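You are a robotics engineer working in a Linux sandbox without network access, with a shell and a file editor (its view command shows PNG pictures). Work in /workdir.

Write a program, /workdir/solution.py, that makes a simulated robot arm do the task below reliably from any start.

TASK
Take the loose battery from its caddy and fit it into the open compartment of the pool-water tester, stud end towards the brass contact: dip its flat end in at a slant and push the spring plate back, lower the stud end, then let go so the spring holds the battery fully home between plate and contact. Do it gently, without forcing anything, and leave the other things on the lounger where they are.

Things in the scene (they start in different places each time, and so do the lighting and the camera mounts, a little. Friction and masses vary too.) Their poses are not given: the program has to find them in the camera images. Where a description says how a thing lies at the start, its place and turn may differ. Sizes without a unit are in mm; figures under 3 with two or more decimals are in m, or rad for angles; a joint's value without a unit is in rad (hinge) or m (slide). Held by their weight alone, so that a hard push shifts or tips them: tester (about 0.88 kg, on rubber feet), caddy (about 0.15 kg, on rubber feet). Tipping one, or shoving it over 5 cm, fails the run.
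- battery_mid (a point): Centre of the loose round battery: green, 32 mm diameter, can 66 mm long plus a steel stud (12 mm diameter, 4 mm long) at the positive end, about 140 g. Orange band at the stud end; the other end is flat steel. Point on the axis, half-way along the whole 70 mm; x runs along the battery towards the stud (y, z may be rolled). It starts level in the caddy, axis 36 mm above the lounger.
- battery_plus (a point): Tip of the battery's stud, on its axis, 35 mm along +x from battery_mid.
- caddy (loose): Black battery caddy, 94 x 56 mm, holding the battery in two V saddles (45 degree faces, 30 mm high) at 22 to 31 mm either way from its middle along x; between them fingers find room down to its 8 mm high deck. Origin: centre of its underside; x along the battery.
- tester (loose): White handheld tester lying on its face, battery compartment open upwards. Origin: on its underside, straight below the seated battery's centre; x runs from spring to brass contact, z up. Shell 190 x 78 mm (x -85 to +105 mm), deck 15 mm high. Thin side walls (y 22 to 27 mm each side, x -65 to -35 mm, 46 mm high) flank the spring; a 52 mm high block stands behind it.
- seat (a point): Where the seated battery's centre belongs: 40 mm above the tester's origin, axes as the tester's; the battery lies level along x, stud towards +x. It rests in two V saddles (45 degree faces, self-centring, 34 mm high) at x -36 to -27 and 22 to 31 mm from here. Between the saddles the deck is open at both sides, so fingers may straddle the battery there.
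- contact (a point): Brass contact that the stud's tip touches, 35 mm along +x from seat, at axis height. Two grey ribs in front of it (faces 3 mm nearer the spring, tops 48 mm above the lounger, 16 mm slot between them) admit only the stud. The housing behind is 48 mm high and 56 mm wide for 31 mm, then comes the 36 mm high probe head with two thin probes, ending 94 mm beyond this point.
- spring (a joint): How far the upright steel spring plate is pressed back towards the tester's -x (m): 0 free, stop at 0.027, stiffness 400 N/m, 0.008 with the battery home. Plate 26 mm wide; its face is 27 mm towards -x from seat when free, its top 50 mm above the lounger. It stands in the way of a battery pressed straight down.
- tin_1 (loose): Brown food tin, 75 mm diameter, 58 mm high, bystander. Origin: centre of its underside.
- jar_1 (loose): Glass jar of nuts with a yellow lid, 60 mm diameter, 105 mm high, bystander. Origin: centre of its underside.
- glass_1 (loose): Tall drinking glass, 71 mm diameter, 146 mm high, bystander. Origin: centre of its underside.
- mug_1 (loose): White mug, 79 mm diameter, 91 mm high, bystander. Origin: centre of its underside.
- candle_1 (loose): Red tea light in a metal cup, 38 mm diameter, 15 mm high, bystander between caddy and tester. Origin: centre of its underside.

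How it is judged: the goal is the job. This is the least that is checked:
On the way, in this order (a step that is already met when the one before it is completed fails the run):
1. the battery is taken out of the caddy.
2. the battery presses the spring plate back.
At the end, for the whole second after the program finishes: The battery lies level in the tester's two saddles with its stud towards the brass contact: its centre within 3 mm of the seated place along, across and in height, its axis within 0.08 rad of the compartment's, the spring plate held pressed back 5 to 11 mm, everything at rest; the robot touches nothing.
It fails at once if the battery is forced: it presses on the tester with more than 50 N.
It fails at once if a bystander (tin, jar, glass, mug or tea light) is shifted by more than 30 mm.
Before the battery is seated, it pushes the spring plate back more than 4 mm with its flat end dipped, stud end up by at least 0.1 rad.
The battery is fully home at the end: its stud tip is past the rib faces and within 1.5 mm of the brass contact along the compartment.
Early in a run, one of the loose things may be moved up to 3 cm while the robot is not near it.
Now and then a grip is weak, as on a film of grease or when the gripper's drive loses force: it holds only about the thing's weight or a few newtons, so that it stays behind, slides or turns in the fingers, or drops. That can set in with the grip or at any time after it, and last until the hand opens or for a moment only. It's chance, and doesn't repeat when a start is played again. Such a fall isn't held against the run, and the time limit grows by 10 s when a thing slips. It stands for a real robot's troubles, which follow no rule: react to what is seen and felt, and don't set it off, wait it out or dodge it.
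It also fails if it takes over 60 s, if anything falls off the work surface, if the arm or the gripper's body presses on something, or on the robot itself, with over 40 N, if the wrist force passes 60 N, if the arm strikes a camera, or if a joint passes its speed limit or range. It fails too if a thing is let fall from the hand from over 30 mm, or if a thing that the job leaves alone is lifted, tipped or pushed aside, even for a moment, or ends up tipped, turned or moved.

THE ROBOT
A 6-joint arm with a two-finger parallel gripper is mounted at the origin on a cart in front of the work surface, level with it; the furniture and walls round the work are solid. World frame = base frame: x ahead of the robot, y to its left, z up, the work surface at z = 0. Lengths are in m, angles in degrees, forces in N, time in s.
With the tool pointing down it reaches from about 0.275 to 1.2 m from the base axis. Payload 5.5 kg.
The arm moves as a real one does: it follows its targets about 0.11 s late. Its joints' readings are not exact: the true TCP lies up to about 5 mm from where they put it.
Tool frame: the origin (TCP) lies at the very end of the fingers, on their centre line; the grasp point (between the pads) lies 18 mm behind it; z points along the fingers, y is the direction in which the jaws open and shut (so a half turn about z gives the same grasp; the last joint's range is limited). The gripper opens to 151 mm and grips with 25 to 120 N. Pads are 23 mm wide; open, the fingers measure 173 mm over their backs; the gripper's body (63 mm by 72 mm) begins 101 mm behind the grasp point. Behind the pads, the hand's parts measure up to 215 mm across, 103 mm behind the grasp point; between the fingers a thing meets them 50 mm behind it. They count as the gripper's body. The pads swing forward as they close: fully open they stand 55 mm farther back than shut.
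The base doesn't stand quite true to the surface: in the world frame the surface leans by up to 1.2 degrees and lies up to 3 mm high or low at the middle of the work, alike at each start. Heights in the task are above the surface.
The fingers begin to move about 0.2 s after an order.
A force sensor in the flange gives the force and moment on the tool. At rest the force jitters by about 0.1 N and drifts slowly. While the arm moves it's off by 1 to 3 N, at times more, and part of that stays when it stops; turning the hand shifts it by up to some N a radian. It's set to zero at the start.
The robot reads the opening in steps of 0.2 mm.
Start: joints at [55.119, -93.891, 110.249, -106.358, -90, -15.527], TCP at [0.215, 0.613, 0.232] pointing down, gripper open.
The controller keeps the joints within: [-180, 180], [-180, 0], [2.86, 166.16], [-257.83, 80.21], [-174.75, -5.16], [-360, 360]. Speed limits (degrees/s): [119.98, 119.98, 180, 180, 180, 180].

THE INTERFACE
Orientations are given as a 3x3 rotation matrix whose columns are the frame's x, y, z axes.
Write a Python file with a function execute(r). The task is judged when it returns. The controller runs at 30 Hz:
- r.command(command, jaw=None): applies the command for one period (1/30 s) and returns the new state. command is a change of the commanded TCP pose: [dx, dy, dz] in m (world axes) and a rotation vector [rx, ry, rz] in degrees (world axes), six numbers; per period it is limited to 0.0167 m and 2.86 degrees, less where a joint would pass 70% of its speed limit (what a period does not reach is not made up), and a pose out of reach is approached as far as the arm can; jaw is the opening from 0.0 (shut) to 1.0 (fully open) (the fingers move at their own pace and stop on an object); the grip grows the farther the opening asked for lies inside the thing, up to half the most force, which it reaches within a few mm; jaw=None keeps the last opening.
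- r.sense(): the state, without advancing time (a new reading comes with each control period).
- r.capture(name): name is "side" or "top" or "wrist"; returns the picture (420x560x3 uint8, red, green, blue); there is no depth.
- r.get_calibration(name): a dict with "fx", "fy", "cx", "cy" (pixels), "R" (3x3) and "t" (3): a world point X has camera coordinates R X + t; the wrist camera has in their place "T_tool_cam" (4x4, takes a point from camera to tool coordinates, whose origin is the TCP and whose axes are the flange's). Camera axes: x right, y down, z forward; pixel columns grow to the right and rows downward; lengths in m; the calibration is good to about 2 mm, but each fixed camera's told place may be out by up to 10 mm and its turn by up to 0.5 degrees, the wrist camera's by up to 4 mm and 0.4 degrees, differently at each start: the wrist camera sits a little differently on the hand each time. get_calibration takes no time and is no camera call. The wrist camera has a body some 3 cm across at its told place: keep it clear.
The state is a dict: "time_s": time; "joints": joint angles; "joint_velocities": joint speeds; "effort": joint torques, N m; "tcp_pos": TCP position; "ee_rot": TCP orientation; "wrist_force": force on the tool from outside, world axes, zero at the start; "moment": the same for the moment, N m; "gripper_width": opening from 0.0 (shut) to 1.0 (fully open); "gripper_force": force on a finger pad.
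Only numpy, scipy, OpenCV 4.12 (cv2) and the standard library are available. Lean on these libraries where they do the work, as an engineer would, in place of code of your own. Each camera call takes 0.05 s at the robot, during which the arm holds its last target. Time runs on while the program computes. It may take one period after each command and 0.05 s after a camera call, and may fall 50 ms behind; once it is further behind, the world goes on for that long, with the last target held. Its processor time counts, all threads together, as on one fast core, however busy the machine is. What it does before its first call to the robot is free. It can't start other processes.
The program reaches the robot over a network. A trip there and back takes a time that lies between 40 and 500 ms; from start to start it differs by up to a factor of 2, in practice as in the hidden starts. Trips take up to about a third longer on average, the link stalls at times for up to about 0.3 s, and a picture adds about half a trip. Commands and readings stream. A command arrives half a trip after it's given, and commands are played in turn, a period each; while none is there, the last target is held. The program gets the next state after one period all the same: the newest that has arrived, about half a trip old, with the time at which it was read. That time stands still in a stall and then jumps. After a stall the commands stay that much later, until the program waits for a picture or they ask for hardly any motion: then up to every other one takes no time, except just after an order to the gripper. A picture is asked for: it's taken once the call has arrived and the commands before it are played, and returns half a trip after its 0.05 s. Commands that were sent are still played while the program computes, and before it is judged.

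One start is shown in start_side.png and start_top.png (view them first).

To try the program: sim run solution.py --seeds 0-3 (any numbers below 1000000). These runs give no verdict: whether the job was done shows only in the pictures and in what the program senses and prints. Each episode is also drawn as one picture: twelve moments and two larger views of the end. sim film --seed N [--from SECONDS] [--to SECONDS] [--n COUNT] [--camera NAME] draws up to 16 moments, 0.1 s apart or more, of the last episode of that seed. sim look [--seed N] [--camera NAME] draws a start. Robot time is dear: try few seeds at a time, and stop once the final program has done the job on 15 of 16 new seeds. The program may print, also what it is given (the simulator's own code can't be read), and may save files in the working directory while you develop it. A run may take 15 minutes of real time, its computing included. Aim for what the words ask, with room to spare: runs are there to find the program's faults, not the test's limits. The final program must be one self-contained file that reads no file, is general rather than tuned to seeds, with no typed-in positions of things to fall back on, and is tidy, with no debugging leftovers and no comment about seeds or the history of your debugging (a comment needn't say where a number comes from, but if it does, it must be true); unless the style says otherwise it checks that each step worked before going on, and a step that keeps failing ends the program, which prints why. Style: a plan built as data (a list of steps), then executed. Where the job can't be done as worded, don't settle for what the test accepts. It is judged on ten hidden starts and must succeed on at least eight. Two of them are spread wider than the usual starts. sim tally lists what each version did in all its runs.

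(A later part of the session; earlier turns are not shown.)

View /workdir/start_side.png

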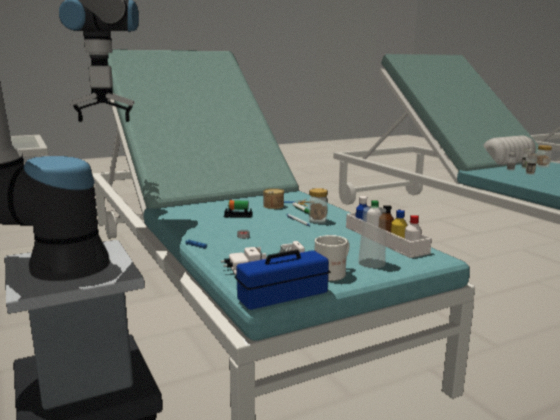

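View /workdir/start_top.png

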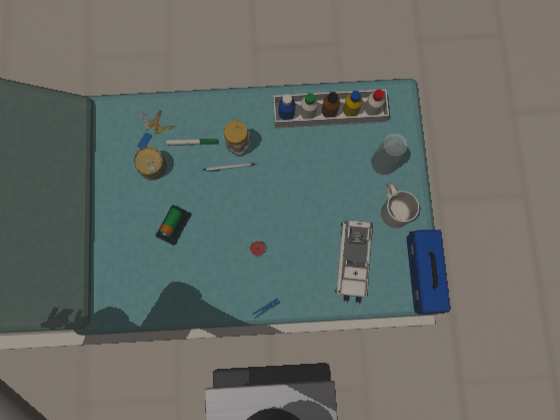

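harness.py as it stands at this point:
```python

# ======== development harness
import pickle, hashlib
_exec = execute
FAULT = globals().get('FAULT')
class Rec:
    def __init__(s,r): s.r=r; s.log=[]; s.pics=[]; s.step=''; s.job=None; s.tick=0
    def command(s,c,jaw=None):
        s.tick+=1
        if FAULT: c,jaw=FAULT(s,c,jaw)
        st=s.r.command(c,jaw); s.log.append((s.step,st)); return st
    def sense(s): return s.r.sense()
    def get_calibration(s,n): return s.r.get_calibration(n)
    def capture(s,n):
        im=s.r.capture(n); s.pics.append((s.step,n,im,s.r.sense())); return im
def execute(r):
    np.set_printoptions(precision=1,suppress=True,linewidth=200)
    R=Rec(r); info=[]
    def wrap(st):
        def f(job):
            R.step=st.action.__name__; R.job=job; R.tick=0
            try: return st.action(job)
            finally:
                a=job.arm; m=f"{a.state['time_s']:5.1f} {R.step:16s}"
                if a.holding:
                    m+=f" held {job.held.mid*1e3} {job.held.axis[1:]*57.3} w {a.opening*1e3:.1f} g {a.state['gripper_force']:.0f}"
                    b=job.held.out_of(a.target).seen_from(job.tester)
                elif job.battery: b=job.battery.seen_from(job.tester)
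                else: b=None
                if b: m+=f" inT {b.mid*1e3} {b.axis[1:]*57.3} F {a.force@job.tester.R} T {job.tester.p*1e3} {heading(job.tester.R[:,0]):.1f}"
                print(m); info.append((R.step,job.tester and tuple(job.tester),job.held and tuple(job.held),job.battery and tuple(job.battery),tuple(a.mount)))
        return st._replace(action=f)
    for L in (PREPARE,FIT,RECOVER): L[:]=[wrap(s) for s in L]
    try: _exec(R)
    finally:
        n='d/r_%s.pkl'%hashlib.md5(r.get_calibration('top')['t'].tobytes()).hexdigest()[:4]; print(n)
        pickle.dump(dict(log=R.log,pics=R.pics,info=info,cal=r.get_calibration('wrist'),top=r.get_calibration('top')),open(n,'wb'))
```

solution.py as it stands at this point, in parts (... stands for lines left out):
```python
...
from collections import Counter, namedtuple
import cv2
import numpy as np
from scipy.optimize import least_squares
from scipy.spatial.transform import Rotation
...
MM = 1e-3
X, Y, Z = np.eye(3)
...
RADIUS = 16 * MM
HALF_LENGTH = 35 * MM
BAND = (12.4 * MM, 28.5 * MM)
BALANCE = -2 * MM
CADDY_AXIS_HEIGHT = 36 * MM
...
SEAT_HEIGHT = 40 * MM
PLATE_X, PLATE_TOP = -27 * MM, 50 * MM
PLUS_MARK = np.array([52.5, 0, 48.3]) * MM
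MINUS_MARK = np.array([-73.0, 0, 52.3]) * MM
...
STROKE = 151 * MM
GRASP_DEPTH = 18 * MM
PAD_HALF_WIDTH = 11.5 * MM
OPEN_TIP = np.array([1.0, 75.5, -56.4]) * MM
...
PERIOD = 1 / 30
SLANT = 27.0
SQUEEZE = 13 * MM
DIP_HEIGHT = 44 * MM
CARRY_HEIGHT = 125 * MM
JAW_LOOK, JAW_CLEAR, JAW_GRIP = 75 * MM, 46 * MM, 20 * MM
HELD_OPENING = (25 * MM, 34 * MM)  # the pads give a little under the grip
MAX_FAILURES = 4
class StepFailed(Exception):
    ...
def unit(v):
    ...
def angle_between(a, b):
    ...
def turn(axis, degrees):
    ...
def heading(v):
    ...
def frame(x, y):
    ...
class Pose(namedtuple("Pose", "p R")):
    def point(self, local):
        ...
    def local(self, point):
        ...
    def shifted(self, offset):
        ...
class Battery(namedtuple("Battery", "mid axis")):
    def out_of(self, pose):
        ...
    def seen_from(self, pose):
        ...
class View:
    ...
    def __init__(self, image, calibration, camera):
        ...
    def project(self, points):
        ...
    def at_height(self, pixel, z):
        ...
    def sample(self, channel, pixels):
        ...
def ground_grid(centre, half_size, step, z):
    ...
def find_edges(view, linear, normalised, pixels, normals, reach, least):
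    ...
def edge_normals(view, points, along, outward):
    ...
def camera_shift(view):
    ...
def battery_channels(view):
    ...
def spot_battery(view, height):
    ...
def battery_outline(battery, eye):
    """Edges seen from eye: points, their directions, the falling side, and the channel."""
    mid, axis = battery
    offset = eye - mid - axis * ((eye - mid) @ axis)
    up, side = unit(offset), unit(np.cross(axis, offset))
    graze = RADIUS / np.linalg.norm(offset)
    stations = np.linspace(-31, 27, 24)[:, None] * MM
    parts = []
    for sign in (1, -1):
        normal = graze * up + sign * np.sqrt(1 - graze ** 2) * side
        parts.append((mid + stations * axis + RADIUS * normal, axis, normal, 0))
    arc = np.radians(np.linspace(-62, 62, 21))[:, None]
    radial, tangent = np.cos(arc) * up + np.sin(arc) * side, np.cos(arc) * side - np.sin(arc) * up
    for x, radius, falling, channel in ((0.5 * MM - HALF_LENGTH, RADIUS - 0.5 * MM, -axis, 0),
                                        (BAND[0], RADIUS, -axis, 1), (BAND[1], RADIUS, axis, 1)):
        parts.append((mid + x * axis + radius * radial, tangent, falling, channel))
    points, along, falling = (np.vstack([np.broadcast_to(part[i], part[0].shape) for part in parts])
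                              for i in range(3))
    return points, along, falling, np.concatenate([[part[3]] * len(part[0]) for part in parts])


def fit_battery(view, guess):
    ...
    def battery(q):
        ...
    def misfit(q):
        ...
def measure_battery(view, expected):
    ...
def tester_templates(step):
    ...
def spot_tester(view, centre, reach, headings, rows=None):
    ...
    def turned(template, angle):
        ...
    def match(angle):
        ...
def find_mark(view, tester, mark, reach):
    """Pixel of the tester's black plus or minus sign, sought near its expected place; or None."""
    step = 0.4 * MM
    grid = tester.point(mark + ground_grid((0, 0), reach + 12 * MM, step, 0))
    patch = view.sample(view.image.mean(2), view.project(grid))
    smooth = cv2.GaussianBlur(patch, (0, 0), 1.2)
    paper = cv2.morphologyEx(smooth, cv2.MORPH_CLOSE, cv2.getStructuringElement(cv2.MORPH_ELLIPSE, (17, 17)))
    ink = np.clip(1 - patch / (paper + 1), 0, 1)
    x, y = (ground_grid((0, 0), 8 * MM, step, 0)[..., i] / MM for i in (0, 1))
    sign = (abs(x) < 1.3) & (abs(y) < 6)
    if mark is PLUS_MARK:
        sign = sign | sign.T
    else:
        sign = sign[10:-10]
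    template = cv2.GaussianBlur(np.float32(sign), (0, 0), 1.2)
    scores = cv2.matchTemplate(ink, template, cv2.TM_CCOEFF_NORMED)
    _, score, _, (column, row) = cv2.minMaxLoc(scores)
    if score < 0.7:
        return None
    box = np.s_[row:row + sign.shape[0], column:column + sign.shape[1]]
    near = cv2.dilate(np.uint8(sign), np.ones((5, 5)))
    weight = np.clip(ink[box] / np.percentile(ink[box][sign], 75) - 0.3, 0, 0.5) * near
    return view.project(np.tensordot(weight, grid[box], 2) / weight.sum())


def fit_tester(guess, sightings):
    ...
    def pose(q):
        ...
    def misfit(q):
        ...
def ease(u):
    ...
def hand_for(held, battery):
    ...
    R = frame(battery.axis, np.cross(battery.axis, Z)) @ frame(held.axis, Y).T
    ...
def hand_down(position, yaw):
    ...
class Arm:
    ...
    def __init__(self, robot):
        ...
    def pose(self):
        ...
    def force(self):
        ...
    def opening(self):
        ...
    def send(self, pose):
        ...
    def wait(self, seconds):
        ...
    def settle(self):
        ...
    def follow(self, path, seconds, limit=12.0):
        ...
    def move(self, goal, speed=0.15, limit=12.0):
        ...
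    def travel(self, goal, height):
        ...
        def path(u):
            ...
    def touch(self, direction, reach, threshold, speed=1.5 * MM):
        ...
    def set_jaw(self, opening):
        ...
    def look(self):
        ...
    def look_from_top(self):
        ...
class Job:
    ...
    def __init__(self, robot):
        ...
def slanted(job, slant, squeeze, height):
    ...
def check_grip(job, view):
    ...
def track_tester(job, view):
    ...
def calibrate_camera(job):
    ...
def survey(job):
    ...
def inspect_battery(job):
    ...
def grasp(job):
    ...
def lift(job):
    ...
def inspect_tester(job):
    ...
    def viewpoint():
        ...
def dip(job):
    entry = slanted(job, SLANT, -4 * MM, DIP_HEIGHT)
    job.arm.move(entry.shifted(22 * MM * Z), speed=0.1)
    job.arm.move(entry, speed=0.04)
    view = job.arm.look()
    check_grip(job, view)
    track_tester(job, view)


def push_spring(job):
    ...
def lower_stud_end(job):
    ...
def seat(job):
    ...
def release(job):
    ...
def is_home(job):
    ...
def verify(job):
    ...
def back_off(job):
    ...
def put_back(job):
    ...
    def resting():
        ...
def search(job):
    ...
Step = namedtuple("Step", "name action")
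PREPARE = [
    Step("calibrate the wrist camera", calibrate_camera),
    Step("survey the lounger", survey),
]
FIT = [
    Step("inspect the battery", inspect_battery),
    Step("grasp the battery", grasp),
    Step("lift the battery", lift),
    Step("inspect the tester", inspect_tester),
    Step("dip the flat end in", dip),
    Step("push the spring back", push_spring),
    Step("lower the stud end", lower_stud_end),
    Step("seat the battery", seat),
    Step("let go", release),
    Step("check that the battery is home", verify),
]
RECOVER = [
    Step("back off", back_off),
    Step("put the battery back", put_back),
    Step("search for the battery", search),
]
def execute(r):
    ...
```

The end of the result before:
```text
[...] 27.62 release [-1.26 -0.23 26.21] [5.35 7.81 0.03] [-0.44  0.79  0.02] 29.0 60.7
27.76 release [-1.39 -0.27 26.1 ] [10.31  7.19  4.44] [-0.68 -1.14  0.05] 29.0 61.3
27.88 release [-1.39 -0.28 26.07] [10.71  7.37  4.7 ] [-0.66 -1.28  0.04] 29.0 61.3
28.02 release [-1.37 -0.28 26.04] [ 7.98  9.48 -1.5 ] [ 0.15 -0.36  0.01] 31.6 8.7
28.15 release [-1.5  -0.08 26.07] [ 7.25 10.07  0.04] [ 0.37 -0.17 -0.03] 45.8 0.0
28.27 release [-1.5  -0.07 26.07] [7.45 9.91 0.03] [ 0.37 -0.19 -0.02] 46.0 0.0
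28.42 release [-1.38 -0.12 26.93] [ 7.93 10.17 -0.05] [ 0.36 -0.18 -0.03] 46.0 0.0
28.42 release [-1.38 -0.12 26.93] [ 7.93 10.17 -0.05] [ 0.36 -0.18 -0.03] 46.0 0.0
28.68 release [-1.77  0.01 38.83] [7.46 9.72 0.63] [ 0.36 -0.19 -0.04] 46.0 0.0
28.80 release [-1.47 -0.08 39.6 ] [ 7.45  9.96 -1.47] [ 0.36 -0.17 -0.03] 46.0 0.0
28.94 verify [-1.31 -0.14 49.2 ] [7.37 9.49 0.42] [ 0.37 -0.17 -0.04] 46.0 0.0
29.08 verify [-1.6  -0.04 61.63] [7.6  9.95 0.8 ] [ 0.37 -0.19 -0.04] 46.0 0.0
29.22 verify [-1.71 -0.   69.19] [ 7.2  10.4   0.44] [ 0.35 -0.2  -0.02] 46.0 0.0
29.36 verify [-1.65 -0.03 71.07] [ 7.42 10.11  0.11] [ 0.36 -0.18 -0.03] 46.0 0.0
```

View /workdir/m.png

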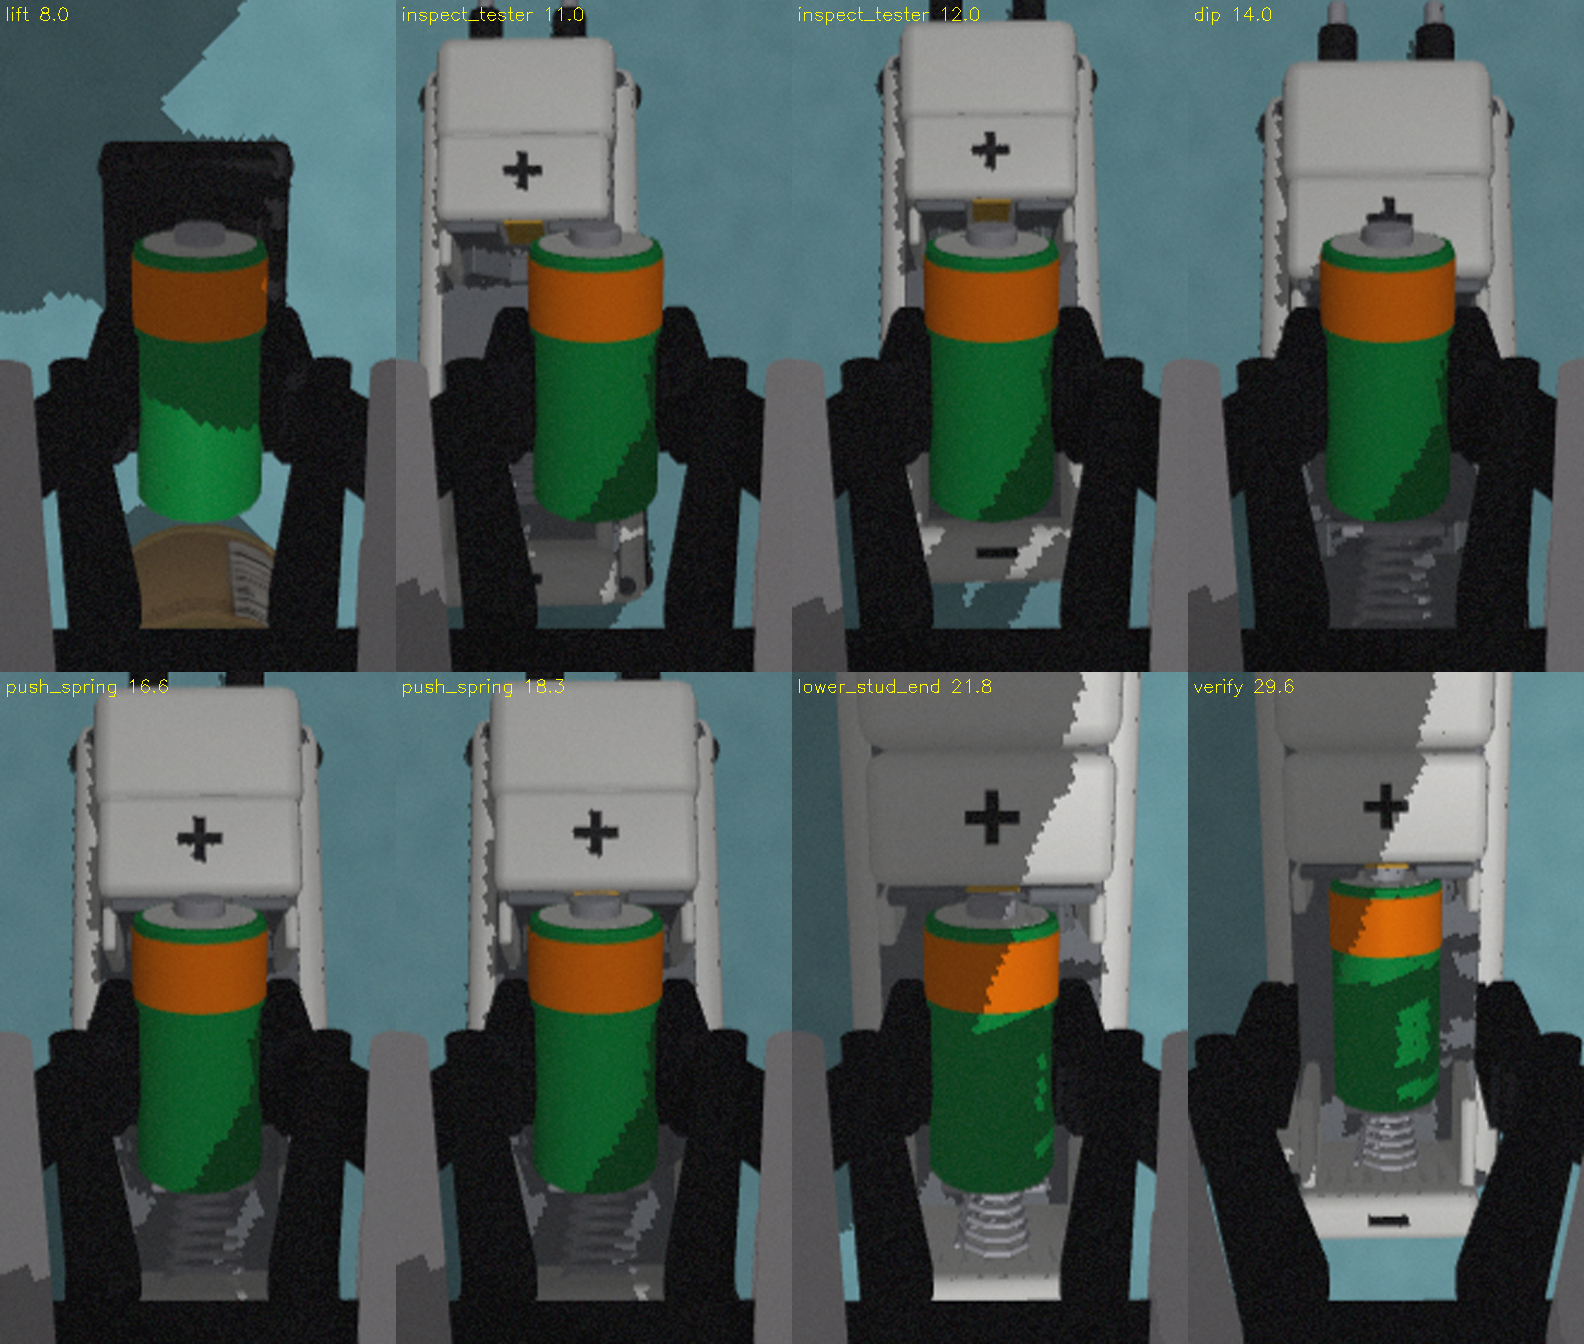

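```bash
cd /workdir; python3 - <<'E'
s=open('solution.py').read()
s=s.replace("stations = np.linspace(-31, 27, 24)[:, None] * MM","stations = np.r_[-32:-20:10j, 13:27:10j][:, None] * MM  # clear of the pads")
s=s.replace('''    job.arm.move(entry, speed=0.04)
    view = job.arm.look()
    check_grip(job, view)
    track_tester(job, view)
''','''    job.arm.move(entry, speed=0.04)
''').replace("if score < 0.7:","if score < 0.82:")
open('solution.py','w').write(s)
h=open('harness.py').read()
h=h.replace("try: _exec(R)\n","try:\n        _exec(R)\n        if 'POST' in globals(): R.step='post'; POST(R.job)\n")
open('harness.py','w').write(h)
E
cat > post.py <<'E'

def POST(job):
    a=job.arm; T=job.tester; a.jaw=0.11
    for x,y,z,yaw,tilt in [(0,0,90,0,0),(-40,0,90,0,0),(-100,0,100,0,18),(-40,0,110,0,18),(-40,70,100,0,18),(-40,-70,100,0,18),(-10,-50,80,90,0),(-10,-50,80,90,-25),(-10,-50,80,90,25)]:
        a.travel(Pose(T.point(np.array([x,y,z])*MM),T.R@turn(Z,yaw)@turn(Y,-tilt)@np.diag([1.,-1,-1])),0); a.look()
E
cat solution.py harness.py post.py > dev.py; sim run dev.py --seeds 1-3
```

```text
seed 1: stopped at 70.00 s: out of time (70.0 s, 0.22 s of it while the program computed)
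  peaks (forces smoothed over 0.04 s; joint_speed as a share of its limit): {'wrist_N': 43.13, 'joint_speed': 0.42}
  printed:
      0.0 calibrate_camera
      0.0 survey           inT [123.1 377.   36. ] [-48.6   0. ] F [0. 0. 0.] T [525. 231.   0.] -162.0
      5.4 inspect_battery  inT [121.7 395.1  37.5] [-48.9  -0.2] F [-4.4 -5.7  0.6] T [525. 231.   0.] -162.0
      7.6 grasp            held [  2.4  -0.  -17.6] [ 0. -0.] w 29.0 g 60 inT [121.9 394.8  37.1] [-48.9  -0.2] F [-2.2 -7.7  8.8] T [525. 231.   0.] -162.0
      8.7 lift             held [  3.1  -0.  -18.7] [-0.  -0.6] w 29.0 g 61 inT [122.3 394.2  68.2] [-48.9   0.3] F [-4.  -5.6 -1.4] T [525. 231.   0.] -162.0
     15.5 inspect_tester   held [  3.2  -0.  -19. ] [-0.1 -0.6] w 29.0 g 61 inT [-22.2  -0.7 100.3] [ 0.  26.1] F [ -3.1 -10.8  -3.2] T [531. 198.   0.] -162.0
    15.5 s: could not inspect the tester: the tester's signs are not to be seen
     15.6 back_off         held [  3.2  -0.  -19. ] [-0.1 -0.6] w 29.0 g 61 inT [-22.2  -0.7 100.3] [ 0.  26.1] F [ -3.2 -10.8  -3.2] T [531. 198.   0.] -162.0
     22.0 put_back         inT [117.2 361.9  37.5] [-48.9  -0.2] F [-4.  -5.5  0. ] T [531. 198.   0.] -162.0
     22.5 search           inT [115.  366.1  30. ] [-49.   0.] F [-4.  -5.4  0.2] T [531. 198.   0.] -162.0
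     24.0 inspect_battery  inT [117.2 362.7  38.4] [-48.9   0.5] F [-4.4 -5.4  0.2] T [531. 198.   0.] -162.0
     26.1 grasp            held [  2.4  -0.  -17.6] [ 0. -0.] w 29.0 g 60 inT [117.4 362.4  38. ] [-48.9   0.5] F [-2.2 -7.6  9.1] T [531. 198.   0.] -162.0
     27.2 lift             held [  2.7  -0.  -18. ] [-0.  0.] w 29.0 g 61 inT [117.6 362.2  68.5] [-48.9   0.5] F [-4.3 -5.3 -1.6] T [531. 198.   0.] -162.0
     33.8 inspect_tester   held [  2.6  -0.  -18. ] [-0.   0.2] w 29.0 g 61 inT [-22.5  -0.7 100.1] [-0. 26.] F [ -2.9 -10.8  -3.2] T [531. 198.   0.] -162.0
    33.8 s: could not inspect the tester: the tester's signs are not to be seen
     33.9 back_off         held [  2.6  -0.  -18. ] [-0.   0.2] w 29.0 g 61 inT [-22.5  -0.7 100.1] [-0. 26.] F [ -2.6 -10.7  -3.2] T [531. 198.   0.] -162.0
     40.8 put_back         inT [117.2 362.7  38.4] [-48.9   0.5] F [-4.6 -6.  -0.1] T [531. 198.   0.] -162.0
     41.6 search           inT [115.3 366.6  30. ] [-49.   0.] F [-4.1 -5.5  0.3] T [531. 198.   0.] -162.0
     43.1 inspect_battery  inT [117.4 363.6  38.2] [-48.9   0.3] F [-3.8 -5.4  0.4] T [531. 198.   0.] -162.0
     45.1 grasp            held [  2.4  -0.  -17.6] [ 0. -0.] w 29.0 g 60 inT [117.6 363.3  37.8] [-48.9   0.4] F [-2.1 -7.2  8.9] T [531. 198.   0.] -162.0
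     46.3 lift             held [  2.6  -0.  -18. ] [-0.   0.1] w 28.1 g 66 inT [117.8 363.1  68.1] [-48.9   0.3] F [-4.  -5.6 -1.1] T [531. 198.   0.] -162.0
     53.1 inspect_tester   held [  2.2  -0.1 -11.6] [-0.1  0.9] w 28.1 g 66 inT [-23.4  -0.7 100.1] [ 0.  26.1] F [ -3.  -10.7  -3.1] T [531. 198.   0.] -162.0
    53.1 s: could not inspect the tester: the tester's signs are not to be seen
     53.3 back_off         held [  2.2  -0.1 -11.6] [-0.1  0.9] w 28.1 g 66 inT [-23.4  -0.7 100.1] [ 0.  26.1] F [ -3.1 -10.7  -3.1] T [531. 198.   0.] -162.0
     59.8 put_back         inT [117.4 363.6  38.2] [-48.9   0.3] F [-4.  -5.3 -0. ] T [531. 198.   0.] -162.0
     60.5 search           inT [115.8 367.1  30. ] [-48.9   0. ] F [-4.  -5.1  0.1] T [531. 198.   0.] -162.0
     62.0 inspect_battery  inT [117.7 364.3  38. ] [-48.9   0.2] F [-4.  -5.2  0.5] T [531. 198.   0.] -162.0
     64.1 grasp            held [  2.4  -0.  -17.6] [ 0. -0.] w 29.0 g 60 inT [117.9 363.9  37.6] [-48.9   0.3] F [-2.1 -7.4  9.2] T [531. 198.   0.] -162.0
     65.2 lift             held [  2.8  -0.  -18.4] [-0.  -0.2] w 29.0 g 61 inT [118.1 363.6  68.3] [-48.8   0.4] F [-4.3 -5.5 -1.2] T [531. 198.   0.] -162.0
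     69.9 inspect_tester   held [  2.7  -0.  -18.4] [-0.  0.] w 29.0 g 61 inT [-22.3  -0.7  99.9] [ 0.  25.9] F [ -3.2 -10.6  -2.7] T [531. 198.   0.] -162.0
seed 2: stopped at 70.00 s: out of time (70.0 s, 0.07 s of it while the program computed)
  peaks (forces smoothed over 0.04 s; joint_speed as a share of its limit): {'wrist_N': 54.28, 'joint_speed': 0.6}
  printed:
      0.0 calibrate_camera
      0.0 survey           inT [ 102.1 -302.6   36. ] [-57.2   0. ] F [0. 0. 0.] T [546. -90.   0.] 164.0
      3.8 inspect_battery  inT [ 104.7 -294.5   36.1] [-57.1   0.4] F [-0.2  0.2  0.4] T [546. -90.   0.] 164.0
      5.9 grasp            held [  1.9  -0.2 -17.6] [0. 0.] w 29.0 g 59 inT [ 104.9 -294.4   35.7] [-57.1   0.4] F [ 4.6  2.2 11.2] T [546. -90.   0.] 164.0
      7.1 lift             held [  2.5  -0.  -18.2] [ 0.  -0.3] w 29.0 g 61 inT [ 104.7 -294.9   66.3] [-57.1   0.7] F [-0.4  0.2 -1.7] T [546. -90.   0.] 164.0
     10.9 inspect_tester   held [  2.7  -0.  -18.4] [ 0.1 -0.5] w 29.0 g 61 inT [-22.1  -1.8 100.1] [ 1.2 26.1] F [ 1.5 -2.1 -1.7] T [554.4 -86.6  -1.1] 162.5
     12.4 dip              held [  2.7  -0.  -18.4] [ 0.1 -0.5] w 29.0 g 61 inT [11.2  0.  59.9] [-0. 26.] F [ 1.5 -2.7 -1.6] T [554.4 -86.6  -1.1] 162.5
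     13.2 push_spring      held [  2.7  -0.  -18.4] [ 0.1 -0.5] w 29.0 g 61 inT [ 9.2 -0.  60.2] [ 0. 26.] F [ 3.3 -2.6 -0.5] T [554.4 -86.6  -1.1] 162.5
    13.2 s: could not push the spring back: the hand met something
     14.0 back_off         held [  2.7  -0.  -18.4] [ 0.1 -0.5] w 29.0 g 61 inT [ 9.2 -0.  93.7] [ 0. 26.] F [ 1.7 -1.6 -1.6] T [554.4 -86.6  -1.1] 162.5
     21.1 put_back         inT [ 119.2 -286.    37.2] [-57.2   0.4] F [-0.5 -0.2  0.1] T [554.4 -86.6  -1.1] 162.5
     21.8 search           inT [ 119.  -282.3   31.1] [-57.2  -0. ] F [-0.1  0.2  0. ] T [554.4 -86.6  -1.1] 162.5
     23.3 inspect_battery  inT [ 118.5 -285.8   38.3] [-57.2   1.2] F [0.2 0.3 0.7] T [554.4 -86.6  -1.1] 162.5
     25.4 grasp            held [  1.9  -0.2 -17.6] [0. 0.] w 29.0 g 59 inT [ 118.7 -285.7   37.9] [-57.2   1.2] F [ 4.6  2.6 10.8] T [554.4 -86.6  -1.1] 162.5
     26.6 lift             held [  2.2  -0.  -17.3] [0.1 0.3] w 28.8 g 61 inT [ 118.5 -286.    67.6] [-57.2   0.9] F [ 0.2  0.7 -1.7] T [554.4 -86.6  -1.1] 162.5
     29.6 inspect_tester   held [  2.6  -0.  -18. ] [ 0.1 -0.1] w 28.8 g 61 inT [-22.3   1.9 100.7] [-1.3 26.3] F [ 1.6 -2.4 -1.1] T [554.7 -85.3  -1.1] 164.0
     31.1 dip              held [  2.6  -0.  -18. ] [ 0.1 -0.1] w 28.8 g 61 inT [11.2  0.  59.9] [ 0. 26.] F [ 1.  -2.5 -1. ] T [554.7 -85.3  -1.1] 164.0
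     31.6 push_spring      held [  2.6  -0.  -18. ] [ 0.1 -0.1] w 28.8 g 64 inT [11.3  0.  60.3] [ 0. 26.] F [ 4.5 -2.6  7.3] T [554.7 -85.3  -1.1] 164.0
    31.6 s: could not push the spring back: the hand met something
     32.4 back_off         held [  2.6  -0.  -18. ] [ 0.1 -0.1] w 28.8 g 61 inT [11.3  0.  93.2] [ 0. 26.] F [ 1.5 -2.4 -1.7] T [554.7 -85.3  -1.1] 164.0
     39.5 put_back         inT [ 111.4 -287.3   38.3] [-57.1   1.2] F [ 0.1 -0.2 -0.3] T [554.7 -85.3  -1.1] 164.0
     40.2 search           inT [ 111.2 -283.9   31.1] [-57.1  -0. ] F [ 0.   0.2 -0.1] T [554.7 -85.3  -1.1] 164.0
     41.7 inspect_battery  inT [ 110.7 -287.2   38. ] [-57.1   0.9] F [-0.2  0.3 -0.1] T [554.7 -85.3  -1.1] 164.0
     43.8 grasp            held [  1.9  -0.2 -17.6] [0. 0.] w 29.0 g 59 inT [ 110.9 -287.1   37.7] [-57.1   0.9] F [ 4.6  2.2 10.9] T [554.7 -85.3  -1.1] 164.0
     45.0 lift             held [  2.2  -0.  -17.4] [0.1 0.1] w 28.8 g 61 inT [ 110.7 -287.4   67.5] [-57.1   0.8] F [ 0.4  0.2 -1.6] T [554.7 -85.3  -1.1] 164.0
     48.0 inspect_tester   held [  2.3   0.  -11.3] [ 0.  -0.3] w 27.9 g 66 inT [-19.4  -1.5  94.6] [ 1.  26.4] F [ 1.4 -2.6 -1.5] T [554.4 -86.4  -1.1] 162.9
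     49.4 dip              held [  2.3   0.  -11.3] [ 0.  -0.3] w 27.9 g 66 inT [11.2  0.  59.9] [ 0. 26.] F [ 1.  -2.2 -1.9] T [554.4 -86.4  -1.1] 162.9
     52.2 push_spring      held [  2.4   0.  -11.5] [ 0.  -0.2] w 27.9 g 66 inT [-5.7  0.  60.2] [ 0.  25.9] F [ 7.  -2.7  0.7] T [554.4 -86.4  -1.1] 162.9
     54.3 lower_stud_end   held [  2.4   0.  -11.5] [ 0.  -0.2] w 27.9 g 70 inT [-3.4 -0.4 44.4] [0.  2.6] F [18.4 -5.3 27.1] T [554.4 -86.4  -1.1] 162.9
    54.3 s: could not lower the stud end: the hand met something
     55.2 back_off         held [  2.4   0.  -11.5] [ 0.  -0.2] w 27.9 g 66 inT [-3.4 -0.4 87.7] [0.  2.6] F [ 1.8 -2.2 -1.5] T [554.4 -86.4  -1.1] 162.9
     62.1 put_back         inT [ 116.1 -286.1   38.1] [-57.2   0.9] F [ 0.  -0.2 -0.7] T [554.4 -86.4  -1.1] 162.9
     62.6 search           inT [ 115.8 -282.6   31.1] [-57.2  -0. ] F [-0.1  0.  -0.1] T [554.4 -86.4  -1.1] 162.9
     64.1 inspect_battery  inT [ 115.4 -285.8   38. ] [-57.2   0.9] F [0.3 0.  0.1] T [554.4 -86.4  -1.1] 162.9
     66.2 grasp            held [  1.9  -0.2 -17.6] [0. 0.] w 29.0 g 59 inT [ 115.6 -285.7   37.6] [-57.2   0.9] F [ 4.2  2.2 10.7] T [554.4 -86.4  -1.1] 162.9
     67.2 lift             held [  2.3  -0.  -17.5] [0.  0.1] w 29.0 g 61 inT [ 115.4 -286.1   67.5] [-57.2   0.7] F [-0.1 -0.2 -1.9] T [554.4 -86.4  -1.1] 162.9
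     69.9 inspect_tester   held [  2.3  -0.  -17.5] [0.  0.1] w 28.8 g 61 inT [-22.3   0.  100. ] [ 0. 26.] F [ 1.6 -2.3 -2.5] T [554.4 -86.4  -1.1] 162.9
seed 3: stopped at 60.00 s: out of time (60.0 s, 0.08 s of it while the program computed)
  peaks (forces smoothed over 0.04 s; joint_speed as a share of its limit): {'wrist_N': 33.38, 'joint_speed': 0.43}
  printed:
      0.0 calibrate_camera
      0.0 survey           inT [ 73.4 237.   36. ] [-57.2   0. ] F [0. 0. 0.] T [528. 117.   0.] -176.0
      5.3 inspect_battery  inT [ 72.5 231.4  39.4] [-57.2   1.3] F [ 0.5 -0.2 -0.5] T [528. 117.   0.] -176.0
      7.4 grasp            held [  2.2  -0.3 -17.6] [ 0. -0.] w 29.0 g 59 inT [ 72.8 231.2  39. ] [-57.2   1.3] F [ 4.3 -2.9 11.1] T [528. 117.   0.] -176.0
      8.7 lift             held [  2.5  -0.1 -16.9] [-0.   0.3] w 28.8 g 61 inT [ 72.6 230.9  68.3] [-57.2   1. ] F [ 0.6 -0.  -2.3] T [528. 117.   0.] -176.0
     16.0 inspect_tester   held [  1.7  -0.1 -15.7] [0.  1.5] w 28.8 g 61 inT [-23.3  -0.2  99.9] [-0. 26.] F [ 2.7  0.5 -1.5] T [525. 108.   0.] 180.0
    16.0 s: could not inspect the tester: the tester's signs are not to be seen
     16.1 back_off         held [  1.7  -0.1 -15.7] [0.  1.5] w 28.8 g 61 inT [-23.3  -0.2  99.9] [-0. 26.] F [ 2.6  0.4 -1.5] T [525. 108.   0.] 180.0
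     23.1 put_back         inT [ 53.2 226.9  39.4] [-57.3   1.3] F [ 1.2 -0.5 -0.4] T [525. 108.   0.] 180.0
     23.7 search           inT [ 53.1 231.1  30. ] [-57.3   0. ] F [ 0.5 -0.  -0.4] T [525. 108.   0.] 180.0
     25.3 inspect_battery  inT [ 53.2 227.2  39.5] [-57.3   1.5] F [ 0.3 -0.8 -0. ] T [525. 108.   0.] 180.0
     27.5 grasp            held [  2.1  -0.3 -17.6] [ 0. -0.] w 29.0 g 60 inT [ 53.5 227.1  39.1] [-57.3   1.5] F [ 4.2 -2.7 10.9] T [525. 108.   0.] 180.0
     28.7 lift             held [  2.5  -0.1 -16.9] [-0.   0.4] w 28.8 g 61 inT [ 53.3 226.7  68.3] [-57.3   1.1] F [ 0.4 -0.4 -2.4] T [525. 108.   0.] 180.0
     35.9 inspect_tester   held [  1.7  -0.1 -15.7] [0.  1.5] w 28.8 g 61 inT [-23.4  -0.2 100.1] [ 0.  26.1] F [ 2.6  0.8 -1.1] T [525. 108.   0.] 180.0
    35.9 s: could not inspect the tester: the tester's signs are not to be seen
     36.1 back_off         held [  1.7  -0.1 -15.7] [0.  1.5] w 28.8 g 61 inT [-23.4  -0.2 100.1] [ 0.  26.1] F [ 2.6  0.7 -1.1] T [525. 108.   0.] 180.0
     43.4 put_back         inT [ 53.2 227.2  39.5] [-57.3   1.5] F [ 0.7 -0.3 -0.9] T [525. 108.   0.] 180.0
     44.0 search           inT [ 53.  231.3  30. ] [-57.3   0. ] F [ 0.8 -0.1 -0.3] T [525. 108.   0.] 180.0
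     45.6 inspect_battery  inT [ 53.1 227.5  39.6] [-57.3   1.5] F [ 0.5 -0.4 -0.2] T [525. 108.   0.] 180.0
     47.8 grasp            held [  2.1  -0.3 -17.6] [ 0. -0.] w 28.8 g 60 inT [ 53.4 227.3  39.2] [-57.3   1.5] F [ 4.  -2.7 11.2] T [525. 108.   0.] 180.0
     48.9 lift             held [  2.5  -0.1 -16.9] [0.  0.4] w 28.8 g 61 inT [ 53.2 226.9  68.5] [-57.3   1.1] F [ 0.5 -0.4 -2. ] T [525. 108.   0.] 180.0
     56.2 inspect_tester   held [  1.7  -0.1 -15.5] [0.  1.6] w 28.8 g 61 inT [-23.4  -0.2  99.9] [ 0. 26.] F [ 2.7  0.8 -0.9] T [525. 108.   0.] 180.0
    56.2 s: could not inspect the tester: the tester's signs are not to be seen
     56.3 back_off         held [  1.7  -0.1 -15.5] [0.  1.6] w 28.8 g 61 inT [-23.4  -0.2  99.9] [ 0. 26.] F [ 2.8  0.8 -1. ] T [525. 108.   0.] 180.0
     59.9 put_back         held [  2.4  -0.1 -16.7] [-0.   0.5] w 28.8 g 61 inT [ 53.1 227.5  55.8] [-57.3   1.5] F [ 0.9 -1.  -3.7] T [525. 108.   0.] 180.0
seed 1 drawn, picture: /workdir/pics/film_24_1.png
seed 2 drawn, picture: /workdir/pics/film_24_2.png
seed 3 drawn, picture: /workdir/pics/film_24_3.png
3 run
```

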